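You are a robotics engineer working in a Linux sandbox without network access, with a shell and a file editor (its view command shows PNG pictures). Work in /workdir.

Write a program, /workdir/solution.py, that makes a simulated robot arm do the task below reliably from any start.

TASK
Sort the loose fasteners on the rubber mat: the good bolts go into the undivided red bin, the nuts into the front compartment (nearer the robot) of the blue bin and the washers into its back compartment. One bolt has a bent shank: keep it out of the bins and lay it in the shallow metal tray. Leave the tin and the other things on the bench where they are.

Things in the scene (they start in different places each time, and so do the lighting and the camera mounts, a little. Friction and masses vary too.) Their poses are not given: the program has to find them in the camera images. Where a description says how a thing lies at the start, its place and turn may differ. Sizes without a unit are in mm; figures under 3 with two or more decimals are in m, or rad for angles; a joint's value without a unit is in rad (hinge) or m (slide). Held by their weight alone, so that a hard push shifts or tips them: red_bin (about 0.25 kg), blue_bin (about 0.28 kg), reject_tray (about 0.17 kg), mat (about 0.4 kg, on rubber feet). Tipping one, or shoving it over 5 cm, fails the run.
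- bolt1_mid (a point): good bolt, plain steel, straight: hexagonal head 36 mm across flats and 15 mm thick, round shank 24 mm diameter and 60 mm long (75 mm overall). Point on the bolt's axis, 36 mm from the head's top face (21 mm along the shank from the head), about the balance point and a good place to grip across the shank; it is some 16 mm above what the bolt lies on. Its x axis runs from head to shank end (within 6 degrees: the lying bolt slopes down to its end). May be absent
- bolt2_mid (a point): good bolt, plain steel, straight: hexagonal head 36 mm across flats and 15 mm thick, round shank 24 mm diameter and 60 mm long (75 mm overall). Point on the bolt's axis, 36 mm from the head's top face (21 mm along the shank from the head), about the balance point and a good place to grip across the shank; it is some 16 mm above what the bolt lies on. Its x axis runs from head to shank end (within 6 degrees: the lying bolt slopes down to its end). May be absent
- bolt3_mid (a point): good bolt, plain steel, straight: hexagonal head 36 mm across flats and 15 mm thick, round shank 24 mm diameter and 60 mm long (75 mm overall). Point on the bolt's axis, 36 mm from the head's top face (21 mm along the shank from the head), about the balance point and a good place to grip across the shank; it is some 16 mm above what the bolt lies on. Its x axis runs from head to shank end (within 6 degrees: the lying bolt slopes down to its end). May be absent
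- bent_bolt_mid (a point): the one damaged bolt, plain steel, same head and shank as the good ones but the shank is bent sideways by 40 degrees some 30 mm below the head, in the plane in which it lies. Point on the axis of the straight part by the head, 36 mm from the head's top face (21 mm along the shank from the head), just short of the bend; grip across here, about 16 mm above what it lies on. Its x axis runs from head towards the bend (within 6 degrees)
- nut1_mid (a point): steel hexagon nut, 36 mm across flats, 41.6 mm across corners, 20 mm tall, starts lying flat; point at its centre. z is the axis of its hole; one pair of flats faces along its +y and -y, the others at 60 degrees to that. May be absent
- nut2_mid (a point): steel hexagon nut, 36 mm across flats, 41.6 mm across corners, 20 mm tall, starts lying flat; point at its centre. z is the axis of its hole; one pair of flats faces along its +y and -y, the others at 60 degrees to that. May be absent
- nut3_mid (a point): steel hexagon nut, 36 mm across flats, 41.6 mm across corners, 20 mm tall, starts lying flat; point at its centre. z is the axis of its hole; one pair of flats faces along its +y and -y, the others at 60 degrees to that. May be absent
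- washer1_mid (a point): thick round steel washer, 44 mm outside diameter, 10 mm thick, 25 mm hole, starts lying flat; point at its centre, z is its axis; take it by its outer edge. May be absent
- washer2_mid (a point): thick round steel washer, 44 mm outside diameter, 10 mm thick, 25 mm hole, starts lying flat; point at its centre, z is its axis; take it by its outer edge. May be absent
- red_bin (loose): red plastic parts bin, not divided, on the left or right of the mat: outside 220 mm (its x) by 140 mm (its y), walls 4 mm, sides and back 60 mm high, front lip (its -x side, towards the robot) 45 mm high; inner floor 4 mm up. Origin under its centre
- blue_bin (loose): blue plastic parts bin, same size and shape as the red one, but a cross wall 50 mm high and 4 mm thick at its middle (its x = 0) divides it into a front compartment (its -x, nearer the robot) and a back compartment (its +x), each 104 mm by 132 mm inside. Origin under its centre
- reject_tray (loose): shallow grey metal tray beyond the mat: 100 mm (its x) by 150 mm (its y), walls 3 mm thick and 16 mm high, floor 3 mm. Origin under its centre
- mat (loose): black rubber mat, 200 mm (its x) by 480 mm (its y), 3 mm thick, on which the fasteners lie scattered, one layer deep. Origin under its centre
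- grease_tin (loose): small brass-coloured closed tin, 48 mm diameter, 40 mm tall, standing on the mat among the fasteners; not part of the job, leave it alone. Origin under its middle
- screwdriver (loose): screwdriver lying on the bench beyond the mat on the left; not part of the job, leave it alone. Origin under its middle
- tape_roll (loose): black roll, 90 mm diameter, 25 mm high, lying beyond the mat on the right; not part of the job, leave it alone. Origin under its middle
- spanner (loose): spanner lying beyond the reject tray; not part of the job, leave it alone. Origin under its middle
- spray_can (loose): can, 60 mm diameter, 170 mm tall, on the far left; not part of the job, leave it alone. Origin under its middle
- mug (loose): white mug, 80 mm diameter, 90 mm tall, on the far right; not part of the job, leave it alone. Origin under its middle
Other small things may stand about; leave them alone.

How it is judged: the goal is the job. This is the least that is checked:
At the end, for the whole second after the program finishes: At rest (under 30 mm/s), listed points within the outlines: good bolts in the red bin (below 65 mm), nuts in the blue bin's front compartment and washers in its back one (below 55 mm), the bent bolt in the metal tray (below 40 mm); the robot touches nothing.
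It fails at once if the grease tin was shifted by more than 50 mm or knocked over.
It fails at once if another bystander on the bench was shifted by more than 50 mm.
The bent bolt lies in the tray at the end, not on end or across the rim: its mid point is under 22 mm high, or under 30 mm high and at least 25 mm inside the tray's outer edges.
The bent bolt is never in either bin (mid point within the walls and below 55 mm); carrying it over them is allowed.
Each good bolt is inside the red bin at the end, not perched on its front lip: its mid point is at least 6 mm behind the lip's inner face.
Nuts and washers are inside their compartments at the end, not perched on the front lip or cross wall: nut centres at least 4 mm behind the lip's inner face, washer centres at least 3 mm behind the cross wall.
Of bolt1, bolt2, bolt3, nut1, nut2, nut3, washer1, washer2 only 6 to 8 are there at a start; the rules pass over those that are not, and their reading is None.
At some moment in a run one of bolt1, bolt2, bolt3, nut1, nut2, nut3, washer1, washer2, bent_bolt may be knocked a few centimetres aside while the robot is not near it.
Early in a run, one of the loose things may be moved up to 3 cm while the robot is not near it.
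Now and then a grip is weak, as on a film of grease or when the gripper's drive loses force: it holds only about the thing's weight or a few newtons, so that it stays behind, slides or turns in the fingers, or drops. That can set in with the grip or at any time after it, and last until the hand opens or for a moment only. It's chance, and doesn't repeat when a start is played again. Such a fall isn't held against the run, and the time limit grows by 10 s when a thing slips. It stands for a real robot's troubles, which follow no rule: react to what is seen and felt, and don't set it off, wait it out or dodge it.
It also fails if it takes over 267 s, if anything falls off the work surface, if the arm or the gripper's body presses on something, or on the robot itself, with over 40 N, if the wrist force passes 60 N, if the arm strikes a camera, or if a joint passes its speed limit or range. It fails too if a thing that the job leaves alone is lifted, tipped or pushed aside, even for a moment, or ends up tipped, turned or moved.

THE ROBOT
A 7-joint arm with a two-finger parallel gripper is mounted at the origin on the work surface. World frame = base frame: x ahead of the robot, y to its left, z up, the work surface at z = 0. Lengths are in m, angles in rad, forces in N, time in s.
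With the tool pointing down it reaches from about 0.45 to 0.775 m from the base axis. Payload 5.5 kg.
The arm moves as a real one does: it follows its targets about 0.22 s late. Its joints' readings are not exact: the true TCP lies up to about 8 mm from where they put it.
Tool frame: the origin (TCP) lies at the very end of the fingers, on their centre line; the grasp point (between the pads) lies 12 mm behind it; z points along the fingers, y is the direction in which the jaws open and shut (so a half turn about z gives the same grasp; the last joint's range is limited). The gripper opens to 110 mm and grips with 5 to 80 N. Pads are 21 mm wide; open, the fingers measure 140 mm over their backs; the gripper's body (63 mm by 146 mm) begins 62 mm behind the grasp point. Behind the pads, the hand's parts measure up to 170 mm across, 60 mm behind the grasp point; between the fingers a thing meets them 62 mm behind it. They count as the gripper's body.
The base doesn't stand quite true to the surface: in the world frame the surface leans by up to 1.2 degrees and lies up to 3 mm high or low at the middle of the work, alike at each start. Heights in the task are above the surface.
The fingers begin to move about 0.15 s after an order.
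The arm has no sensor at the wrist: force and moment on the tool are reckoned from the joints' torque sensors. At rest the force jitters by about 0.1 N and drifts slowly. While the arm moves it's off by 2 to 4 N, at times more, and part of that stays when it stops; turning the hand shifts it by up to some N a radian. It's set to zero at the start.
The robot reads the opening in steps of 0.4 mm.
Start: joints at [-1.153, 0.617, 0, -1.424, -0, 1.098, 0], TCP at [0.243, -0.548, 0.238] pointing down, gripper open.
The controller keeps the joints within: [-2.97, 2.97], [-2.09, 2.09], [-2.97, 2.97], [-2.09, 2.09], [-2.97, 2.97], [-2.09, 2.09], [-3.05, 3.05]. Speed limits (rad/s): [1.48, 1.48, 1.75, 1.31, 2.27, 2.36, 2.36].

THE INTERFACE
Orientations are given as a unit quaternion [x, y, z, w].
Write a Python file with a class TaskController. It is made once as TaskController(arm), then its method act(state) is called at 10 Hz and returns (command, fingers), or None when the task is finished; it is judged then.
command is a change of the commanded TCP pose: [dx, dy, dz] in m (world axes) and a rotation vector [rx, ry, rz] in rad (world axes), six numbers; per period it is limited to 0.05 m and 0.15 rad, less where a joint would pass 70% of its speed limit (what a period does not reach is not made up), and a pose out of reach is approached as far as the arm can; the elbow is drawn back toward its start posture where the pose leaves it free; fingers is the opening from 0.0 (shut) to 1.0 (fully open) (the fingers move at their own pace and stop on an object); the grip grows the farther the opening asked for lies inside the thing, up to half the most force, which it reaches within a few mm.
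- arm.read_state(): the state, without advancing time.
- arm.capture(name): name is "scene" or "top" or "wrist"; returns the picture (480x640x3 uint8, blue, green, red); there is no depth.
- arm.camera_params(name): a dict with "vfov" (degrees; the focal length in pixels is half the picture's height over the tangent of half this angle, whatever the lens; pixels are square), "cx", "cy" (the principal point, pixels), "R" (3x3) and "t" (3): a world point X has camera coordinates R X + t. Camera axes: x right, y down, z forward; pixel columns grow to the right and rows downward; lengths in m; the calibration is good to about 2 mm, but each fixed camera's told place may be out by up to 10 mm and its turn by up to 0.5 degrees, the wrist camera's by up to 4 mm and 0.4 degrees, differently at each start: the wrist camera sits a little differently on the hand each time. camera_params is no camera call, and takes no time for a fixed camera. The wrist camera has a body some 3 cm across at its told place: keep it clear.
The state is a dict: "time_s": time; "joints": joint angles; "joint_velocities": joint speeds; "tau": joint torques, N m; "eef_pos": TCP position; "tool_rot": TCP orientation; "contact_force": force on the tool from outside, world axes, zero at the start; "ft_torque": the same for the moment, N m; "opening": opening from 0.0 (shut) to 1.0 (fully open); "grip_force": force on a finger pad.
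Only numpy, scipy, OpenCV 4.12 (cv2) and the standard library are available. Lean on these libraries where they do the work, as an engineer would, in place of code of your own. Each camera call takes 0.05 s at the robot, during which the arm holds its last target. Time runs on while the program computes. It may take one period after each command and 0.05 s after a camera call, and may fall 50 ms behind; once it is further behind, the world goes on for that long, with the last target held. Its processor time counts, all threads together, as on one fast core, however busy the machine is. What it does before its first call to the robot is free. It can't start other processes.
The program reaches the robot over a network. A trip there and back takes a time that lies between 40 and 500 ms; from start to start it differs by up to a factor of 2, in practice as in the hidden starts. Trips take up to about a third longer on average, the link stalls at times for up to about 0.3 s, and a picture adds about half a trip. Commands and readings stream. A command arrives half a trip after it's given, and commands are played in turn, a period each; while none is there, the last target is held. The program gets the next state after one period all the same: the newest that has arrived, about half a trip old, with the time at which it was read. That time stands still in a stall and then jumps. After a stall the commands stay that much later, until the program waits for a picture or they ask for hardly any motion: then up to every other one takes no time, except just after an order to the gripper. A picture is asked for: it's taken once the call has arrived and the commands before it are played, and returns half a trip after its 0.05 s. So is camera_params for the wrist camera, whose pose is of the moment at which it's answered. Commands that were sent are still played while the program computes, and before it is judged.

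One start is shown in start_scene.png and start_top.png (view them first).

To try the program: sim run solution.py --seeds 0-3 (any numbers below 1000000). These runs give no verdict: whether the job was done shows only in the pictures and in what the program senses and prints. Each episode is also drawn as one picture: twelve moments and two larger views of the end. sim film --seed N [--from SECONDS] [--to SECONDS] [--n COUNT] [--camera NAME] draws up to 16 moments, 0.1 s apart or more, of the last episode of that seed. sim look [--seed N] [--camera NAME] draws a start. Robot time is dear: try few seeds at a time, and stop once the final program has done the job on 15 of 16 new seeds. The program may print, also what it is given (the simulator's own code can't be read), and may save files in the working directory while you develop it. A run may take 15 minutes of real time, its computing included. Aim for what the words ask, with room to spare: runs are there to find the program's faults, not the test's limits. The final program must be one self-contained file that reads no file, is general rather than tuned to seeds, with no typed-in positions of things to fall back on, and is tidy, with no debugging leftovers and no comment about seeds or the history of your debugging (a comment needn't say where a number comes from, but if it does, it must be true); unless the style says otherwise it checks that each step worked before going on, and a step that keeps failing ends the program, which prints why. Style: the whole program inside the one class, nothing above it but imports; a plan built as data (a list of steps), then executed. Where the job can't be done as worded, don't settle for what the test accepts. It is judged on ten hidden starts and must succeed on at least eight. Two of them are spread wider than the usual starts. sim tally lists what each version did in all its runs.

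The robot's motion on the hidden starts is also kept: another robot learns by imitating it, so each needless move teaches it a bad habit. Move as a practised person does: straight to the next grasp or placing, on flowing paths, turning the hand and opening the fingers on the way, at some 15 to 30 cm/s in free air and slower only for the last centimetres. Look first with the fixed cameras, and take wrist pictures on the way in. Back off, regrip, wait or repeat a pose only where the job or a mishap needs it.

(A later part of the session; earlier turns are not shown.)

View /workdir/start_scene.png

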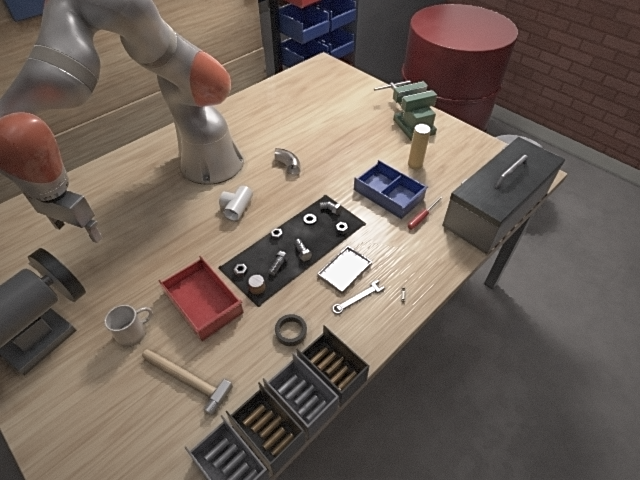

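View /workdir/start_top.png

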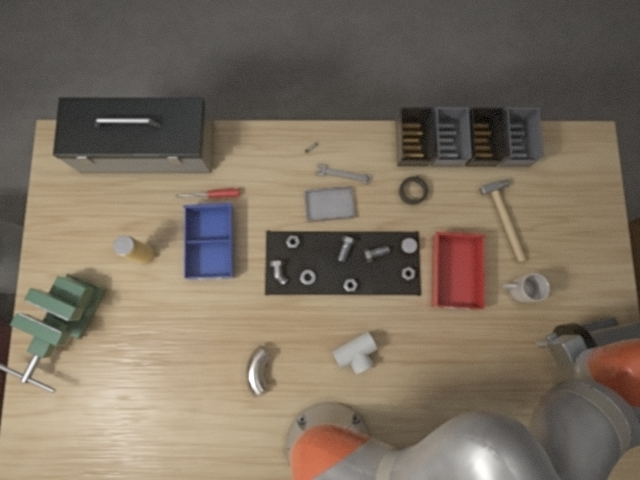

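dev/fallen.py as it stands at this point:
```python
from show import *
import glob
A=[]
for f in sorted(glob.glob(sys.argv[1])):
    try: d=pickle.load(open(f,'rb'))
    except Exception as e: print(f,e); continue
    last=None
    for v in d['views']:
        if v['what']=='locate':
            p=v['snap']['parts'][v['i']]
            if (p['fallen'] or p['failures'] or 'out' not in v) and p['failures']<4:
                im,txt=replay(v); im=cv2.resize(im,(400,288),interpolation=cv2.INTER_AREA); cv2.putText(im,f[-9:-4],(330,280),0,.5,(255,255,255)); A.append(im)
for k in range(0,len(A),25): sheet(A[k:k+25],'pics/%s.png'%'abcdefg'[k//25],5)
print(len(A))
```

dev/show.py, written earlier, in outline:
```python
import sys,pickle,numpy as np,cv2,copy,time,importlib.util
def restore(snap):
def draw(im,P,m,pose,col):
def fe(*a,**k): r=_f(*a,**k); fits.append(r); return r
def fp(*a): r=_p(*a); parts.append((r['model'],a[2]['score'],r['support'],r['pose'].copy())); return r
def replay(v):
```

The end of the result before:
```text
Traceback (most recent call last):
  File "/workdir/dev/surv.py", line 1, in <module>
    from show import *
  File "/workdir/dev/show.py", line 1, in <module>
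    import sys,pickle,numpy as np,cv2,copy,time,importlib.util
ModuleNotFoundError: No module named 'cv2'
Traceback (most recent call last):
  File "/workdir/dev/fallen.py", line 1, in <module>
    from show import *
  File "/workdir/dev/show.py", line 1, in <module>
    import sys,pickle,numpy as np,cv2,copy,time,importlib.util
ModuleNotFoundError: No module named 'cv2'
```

```bash
cd /workdir && export OPENBLAS_NUM_THREADS=1; python3 dev/surv.py 1 30; python3 dev/fallen.py 'runs/*.pkl'
```

```text
1 [0.84, 0.6, 0.8, 0.71, 0.82, 0.63] 7 [1, 3, 2, 1] min 0.85 {'bolt': 0.07, 'nut': 0.09, 'washer': 0.27, 'bent': 0.04, 'tin': 0.25} r 0.67 0.66
2 [0.84, 0.61, 0.82, 0.76, 0.71, 0.62] 8 [2, 3, 2, 1] min 0.80 {'bolt': 0.07, 'nut': 0.04, 'washer': 0.28, 'bent': 0.05, 'tin': 0.26} r 0.71 0.7
3 [0.84, 0.68, 0.87, 0.73, 0.91, 0.48] 9 [3, 3, 2, 1] min 0.80 {'bolt': 0.04, 'nut': 0.12, 'washer': 0.25, 'bent': 0.09, 'tin': 0.26} r 0.73 0.67
4 [0.87, 0.8, 0.9, 0.78, 0.86, 0.69] 7 [3, 1, 2, 1] min 0.84 {'bolt': 0.05, 'nut': 0.1, 'washer': 0.22, 'bent': 0.08, 'tin': 0.25} r 0.66 0.66
5 [0.88, 0.77, 0.78, 0.86, 0.14, 0.66] 7 [2, 2, 2, 1] min 0.84 {'bolt': 0.04, 'nut': 0.11, 'washer': 0.23, 'bent': 0.05, 'tin': 0.26} r 0.7 0.7
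6 [0.78, 0.72, 0.84, 0.76, 0.81, 0.63] 7 [3, 3, 0, 1] min 0.82 {'bolt': 0.04, 'nut': 0.08, 'washer': 0, 'bent': 0.09, 'tin': 0.24} r 0.67 0.76
7 [0.84, 0.63, 0.83, 0.7, 0.85, 0.72] 7 [2, 2, 2, 1] min 0.83 {'bolt': 0.03, 'nut': 0, 'washer': 0.26, 'bent': 0.07, 'tin': 0.25} r 0.69 0.68
8 [0.84, 0.75, 0.88, 0.62, 0.92, 0.56] 7 [3, 1, 2, 1] min 0.87 {'bolt': 0.05, 'nut': 0.06, 'washer': 0.21, 'bent': 0.06, 'tin': 0.24} r 0.7 0.67
9 [0.85, 0.78, 0.82, 0.8, 0.87, 0.6] 7 [3, 1, 2, 1] min 0.84 {'bolt': 0.06, 'nut': 0, 'washer': 0.24, 'bent': 0.06, 'tin': 0.26} r 0.7 0.62
10 [0.82, 0.61, 0.85, 0.85, 0.81, 0.64] 9 [3, 3, 2, 1] min 0.78 {'bolt': 0.01, 'nut': 0.16, 'washer': 0.25, 'bent': 0.03, 'tin': 0.27} r 0.64 0.57
11 [0.82, 0.72, 0.83, 0.78, 0.82, 0.64] 7 [2, 2, 2, 1] min 0.86 {'bolt': 0.05, 'nut': 0.09, 'washer': 0.2, 'bent': 0.09, 'tin': 0.26} r 0.71 0.75
12 [0.83, 0.61, 0.8, 0.74, 0.91, 0.41] 8 [3, 2, 2, 1] min 0.88 {'bolt': 0.07, 'nut': 0, 'washer': 0.26, 'bent': 0.1, 'tin': 0.24} r 0.71 0.6
13 [0.8, 0.6, 0.54, 0.76, 0.68, 0.66] 9 [3, 3, 2, 1] min 0.83 {'bolt': 0.04, 'nut': 0.08, 'washer': 0.25, 'bent': 0.08, 'tin': 0.27} r 0.68 0.62
14 [0.84, 0.53, 0.78, 0.53, 0.86, 0.57] 7 [2, 2, 2, 1] min 0.82 {'bolt': 0.05, 'nut': 0.13, 'washer': 0.26, 'bent': 0.06, 'tin': 0.26} r 0.68 0.72
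15 [0.8, 0.65, 0.79, 0.59, 0.8, 0.59] 7 [1, 3, 2, 1] min 0.80 {'bolt': 0.06, 'nut': 0.14, 'washer': 0.24, 'bent': 0.09, 'tin': 0.25} r 0.7 0.57
16 [0.8, 0.53, 0.83, 0.74, 0.82, 0.68] 8 [2, 3, 2, 1] min 0.82 {'bolt': 0.07, 'nut': 0.03, 'washer': 0.26, 'bent': 0.08, 'tin': 0.24} r 0.67 0.64
17 [0.79, 0.69, 0.85, 0.67, 0.84, 0.54] 8 [3, 2, 2, 1] min 0.74 {'bolt': 0.05, 'nut': 0.16, 'washer': 0.22, 'bent': 0.06, 'tin': 0.27} r 0.68 0.67
18 [0.83, 0.79, 0.69, 0.74, 0.88, 0.65] 7 [2, 2, 2, 1] min 0.86 {'bolt': 0.07, 'nut': 0.07, 'washer': 0.22, 'bent': 0.06, 'tin': 0.25} r 0.7 0.72
19 [0.81, 0.8, 0.77, 0.77, 0.85, 0.33] 7 [2, 2, 2, 1] min 0.76 {'bolt': 0.03, 'nut': 0.13, 'washer': 0.23, 'bent': 0.05, 'tin': 0.27} r 0.69 0.52
20 [0.85, 0.79, 0.58, 0.84, 0.82, 0.7] 8 [3, 3, 1, 1] min 0.84 {'bolt': 0.06, 'nut': 0.11, 'washer': 0.22, 'bent': 0.11, 'tin': 0.27} r 0.69 0.69
21 [0.78, 0.77, 0.9, 0.8, 0.77, 0.74] 8 [3, 3, 1, 1] min 0.72 {'bolt': 0.03, 'nut': 0.1, 'washer': 0.24, 'bent': 0.07, 'tin': 0.29} r 0.72 0.74
22 [0.8, 0.69, 0.81, 0.56, 0.89, 0.45] 9 [3, 3, 2, 1] min 0.78 {'bolt': 0.03, 'nut': 0.12, 'washer': 0.26, 'bent': 0.07, 'tin': 0.26} r 0.67 0.57
23 [0.85, 0.72, 0.85, 0.68, 0.9, 0.48] 8 [3, 3, 1, 1] min 0.81 {'bolt': 0.03, 'nut': 0.1, 'washer': 0.27, 'bent': 0, 'tin': 0.24} r 0.7 0.74
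24 [0.79, 0.68, 0.9, 0.75, 0.58, 0.65] 8 [3, 3, 1, 1] min 0.85 {'bolt': 0.07, 'nut': 0.1, 'washer': 0.24, 'bent': 0.07, 'tin': 0.27} r 0.7 0.66
25 [0.73, 0.65, 0.78, 0.51, 0.86, 0.65] 8 [2, 3, 2, 1] min 0.77 {'bolt': 0.04, 'nut': 0.17, 'washer': 0.24, 'bent': 0.06, 'tin': 0.28} r 0.71 0.57
26 [0.84, 0.75, 0.79, 0.79, 0.81, 0.7] 8 [2, 3, 2, 1] min 0.83 {'bolt': 0.05, 'nut': 0.12, 'washer': 0.25, 'bent': 0.07, 'tin': 0.25} r 0.7 0.73
27 [0.8, 0.76, 0.89, 0.7, 0.89, 0.64] 8 [3, 2, 2, 1] min 0.85 {'bolt': 0.05, 'nut': 0.07, 'washer': 0.23, 'bent': 0.08, 'tin': 0.27} r 0.69 0.71
28 [0.79, 0.71, 0.88, 0.87, 0.85, 0.74] 9 [3, 3, 2, 1] min 0.85 {'bolt': 0.06, 'nut': 0.07, 'washer': 0.21, 'bent': 0.11, 'tin': 0.25} r 0.69 0.64
29 [0.77, 0.52, 0.84, 0.77, 0.84, 0.62] 9 [3, 3, 2, 1] min 0.84 {'bolt': 0.03, 'nut': 0.02, 'washer': 0.25, 'bent': 0, 'tin': 0.24} r 0.68 0.65
30 [0.8, 0.71, 0.56, 0.7, 0.89, 0.46] 8 [3, 3, 1, 1] min 0.85 {'bolt': 0.04, 'nut': 0.08, 'washer': 0.25, 'bent': 0.05, 'tin': 0.23} r 0.73 0.73
runs/r_36216.pkl pickle data was truncated
38
```

View /workdir/pics/a.png

View /workdir/pics/b.png

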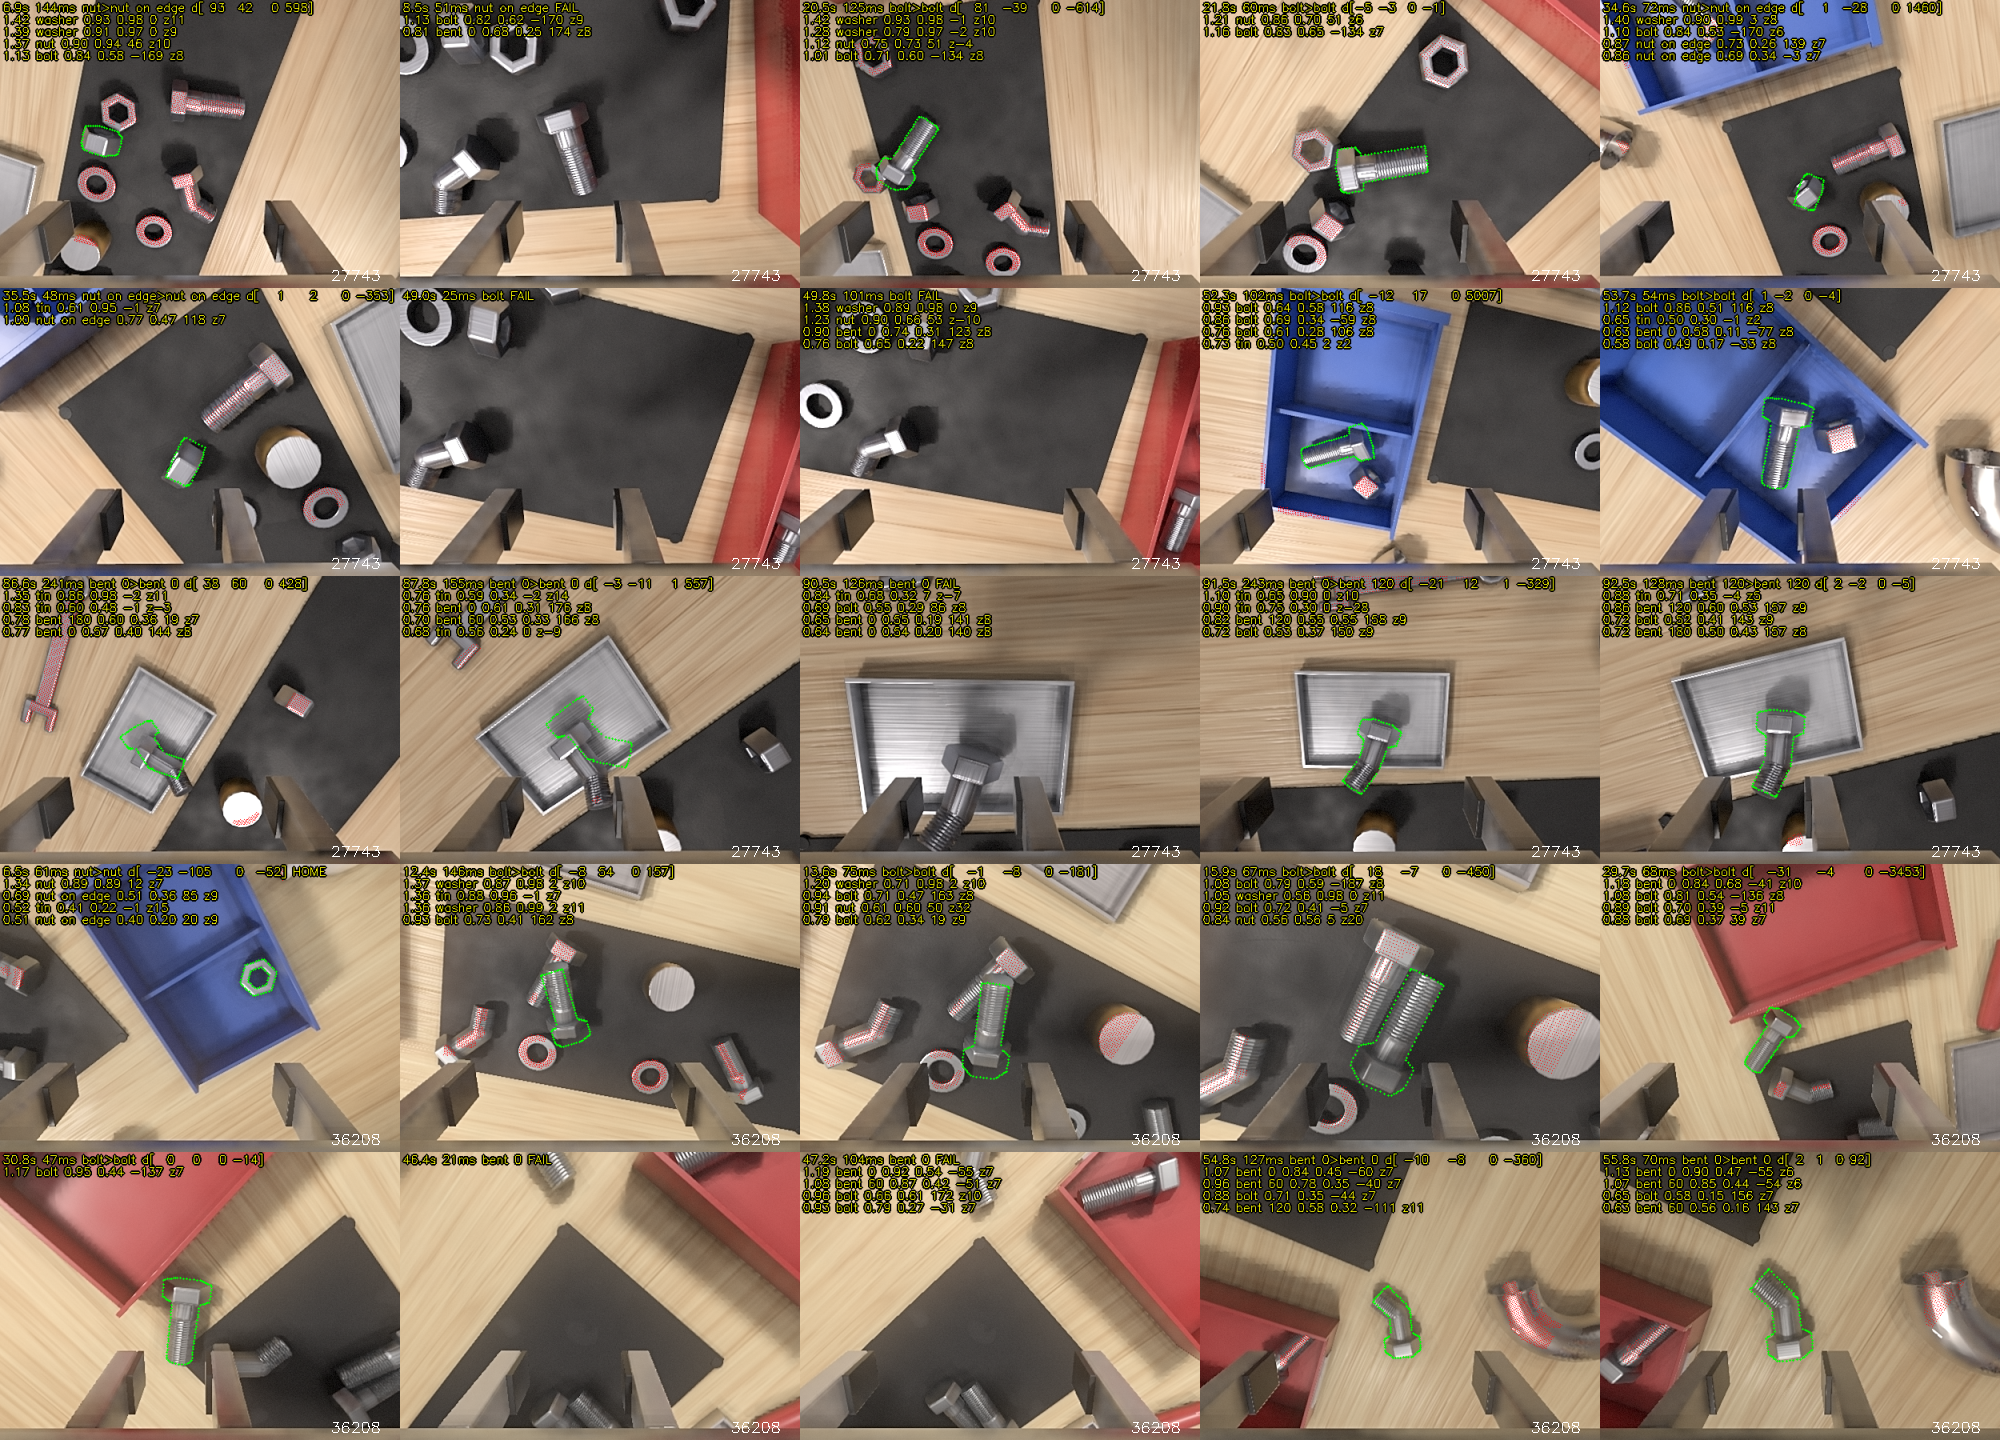

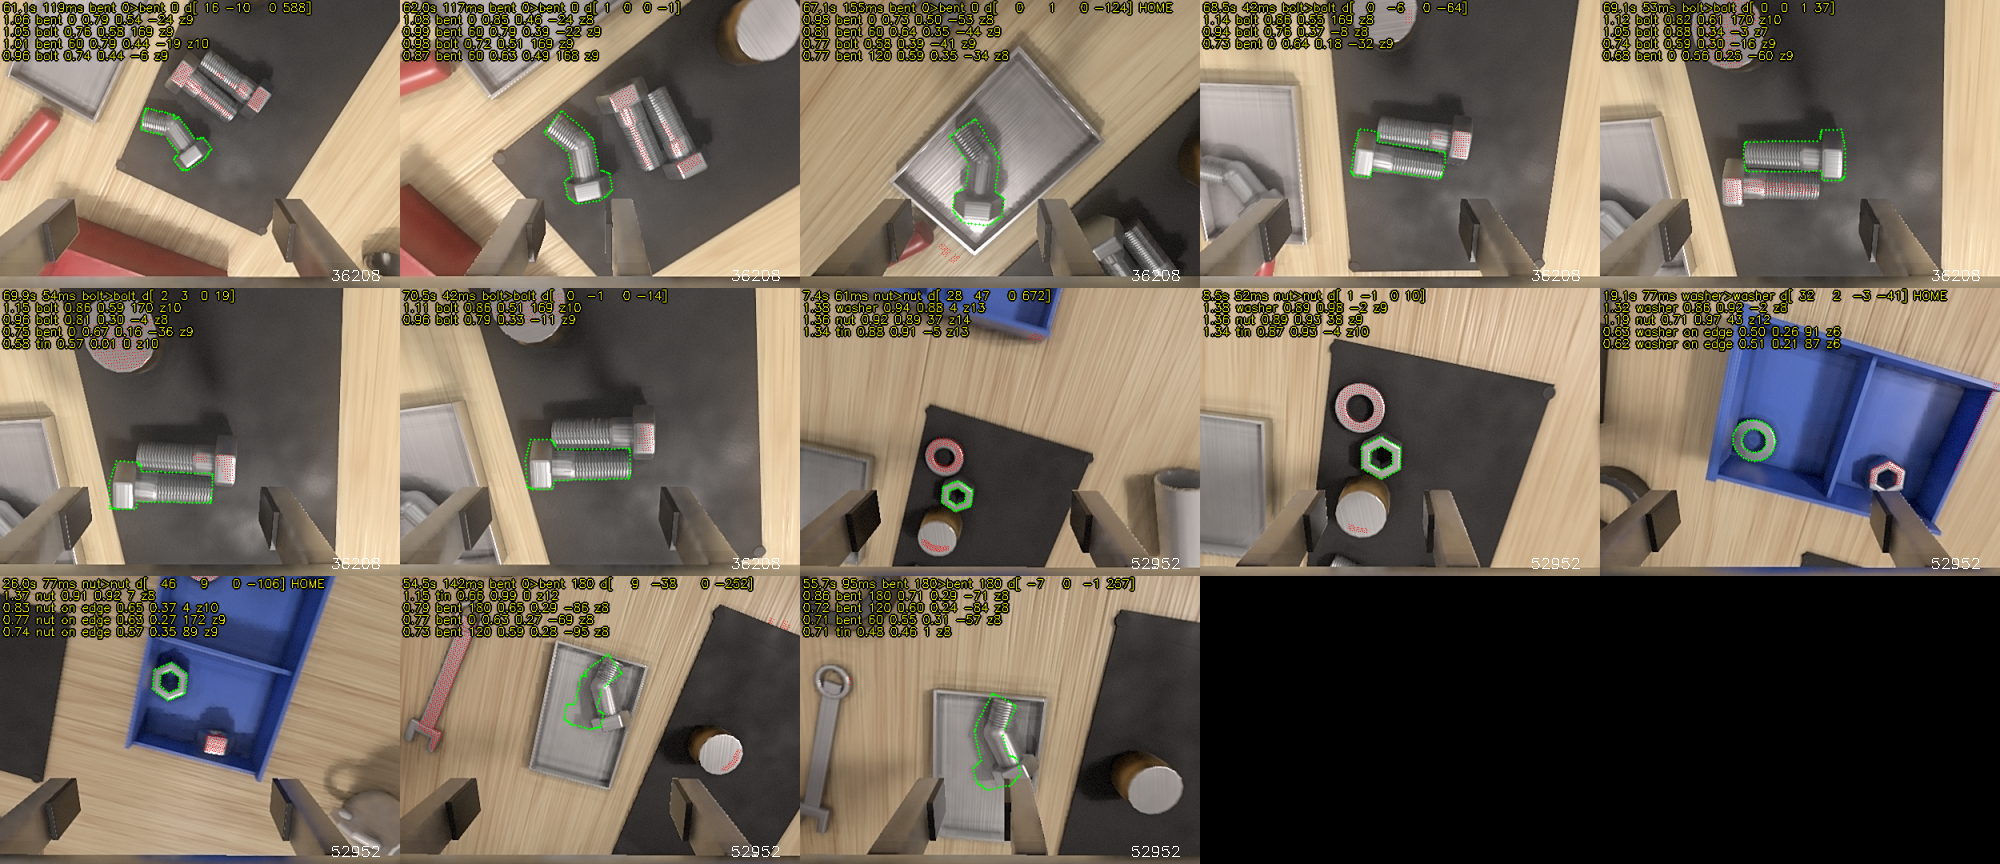

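```bash
cd /workdir && export OPENBLAS_NUM_THREADS=1; cat > dev/tray.py <<'E'
from show import *
import glob,os
if not os.path.exists('data/tray.pkl'):
    V=[]
    for f in sorted(glob.glob('runs/*.pkl')+glob.glob('old/*.pkl')+glob.glob('old2/*.pkl')):
        try: d=pickle.load(open(f,'rb'))
        except Exception: continue
        for v in d['views']:
            if v['what']=='locate':
                try:
                    restore(v['snap']); p=c.parts[v['i']]
                    if c.kind(p)=='bent' and c.within(p['pose'],'tray',.03): c.floor(p['pose']); V.append(v)
                except Exception as e: print(f,e); break
    pickle.dump(V,open('data/tray.pkl','wb'))
V=pickle.load(open('data/tray.pkl','rb')); print(len(V)); A=[]
wm=c.wrist_maps; M=[]
def w2(*a): r=wm(*a); M.append(r); return r
c.wrist_maps=w2
for v in V:
    im,t=replay(v); _,s,th=M[-1]; n=s.shape[0]//2; cut=lambda x: cv2.resize(np.uint8(255*np.clip(x[n-55:n+55,n-55:n+55],0,1)),(180,180))
    m=cv2.cvtColor(np.vstack([cut(s),cut(th)]),cv2.COLOR_GRAY2BGR); A.append(np.hstack([im[:,60:-60],m]))
sheet(A,n=4)
E
python3 dev/tray.py
```

View /workdir/pics/a.png

```text
26
```

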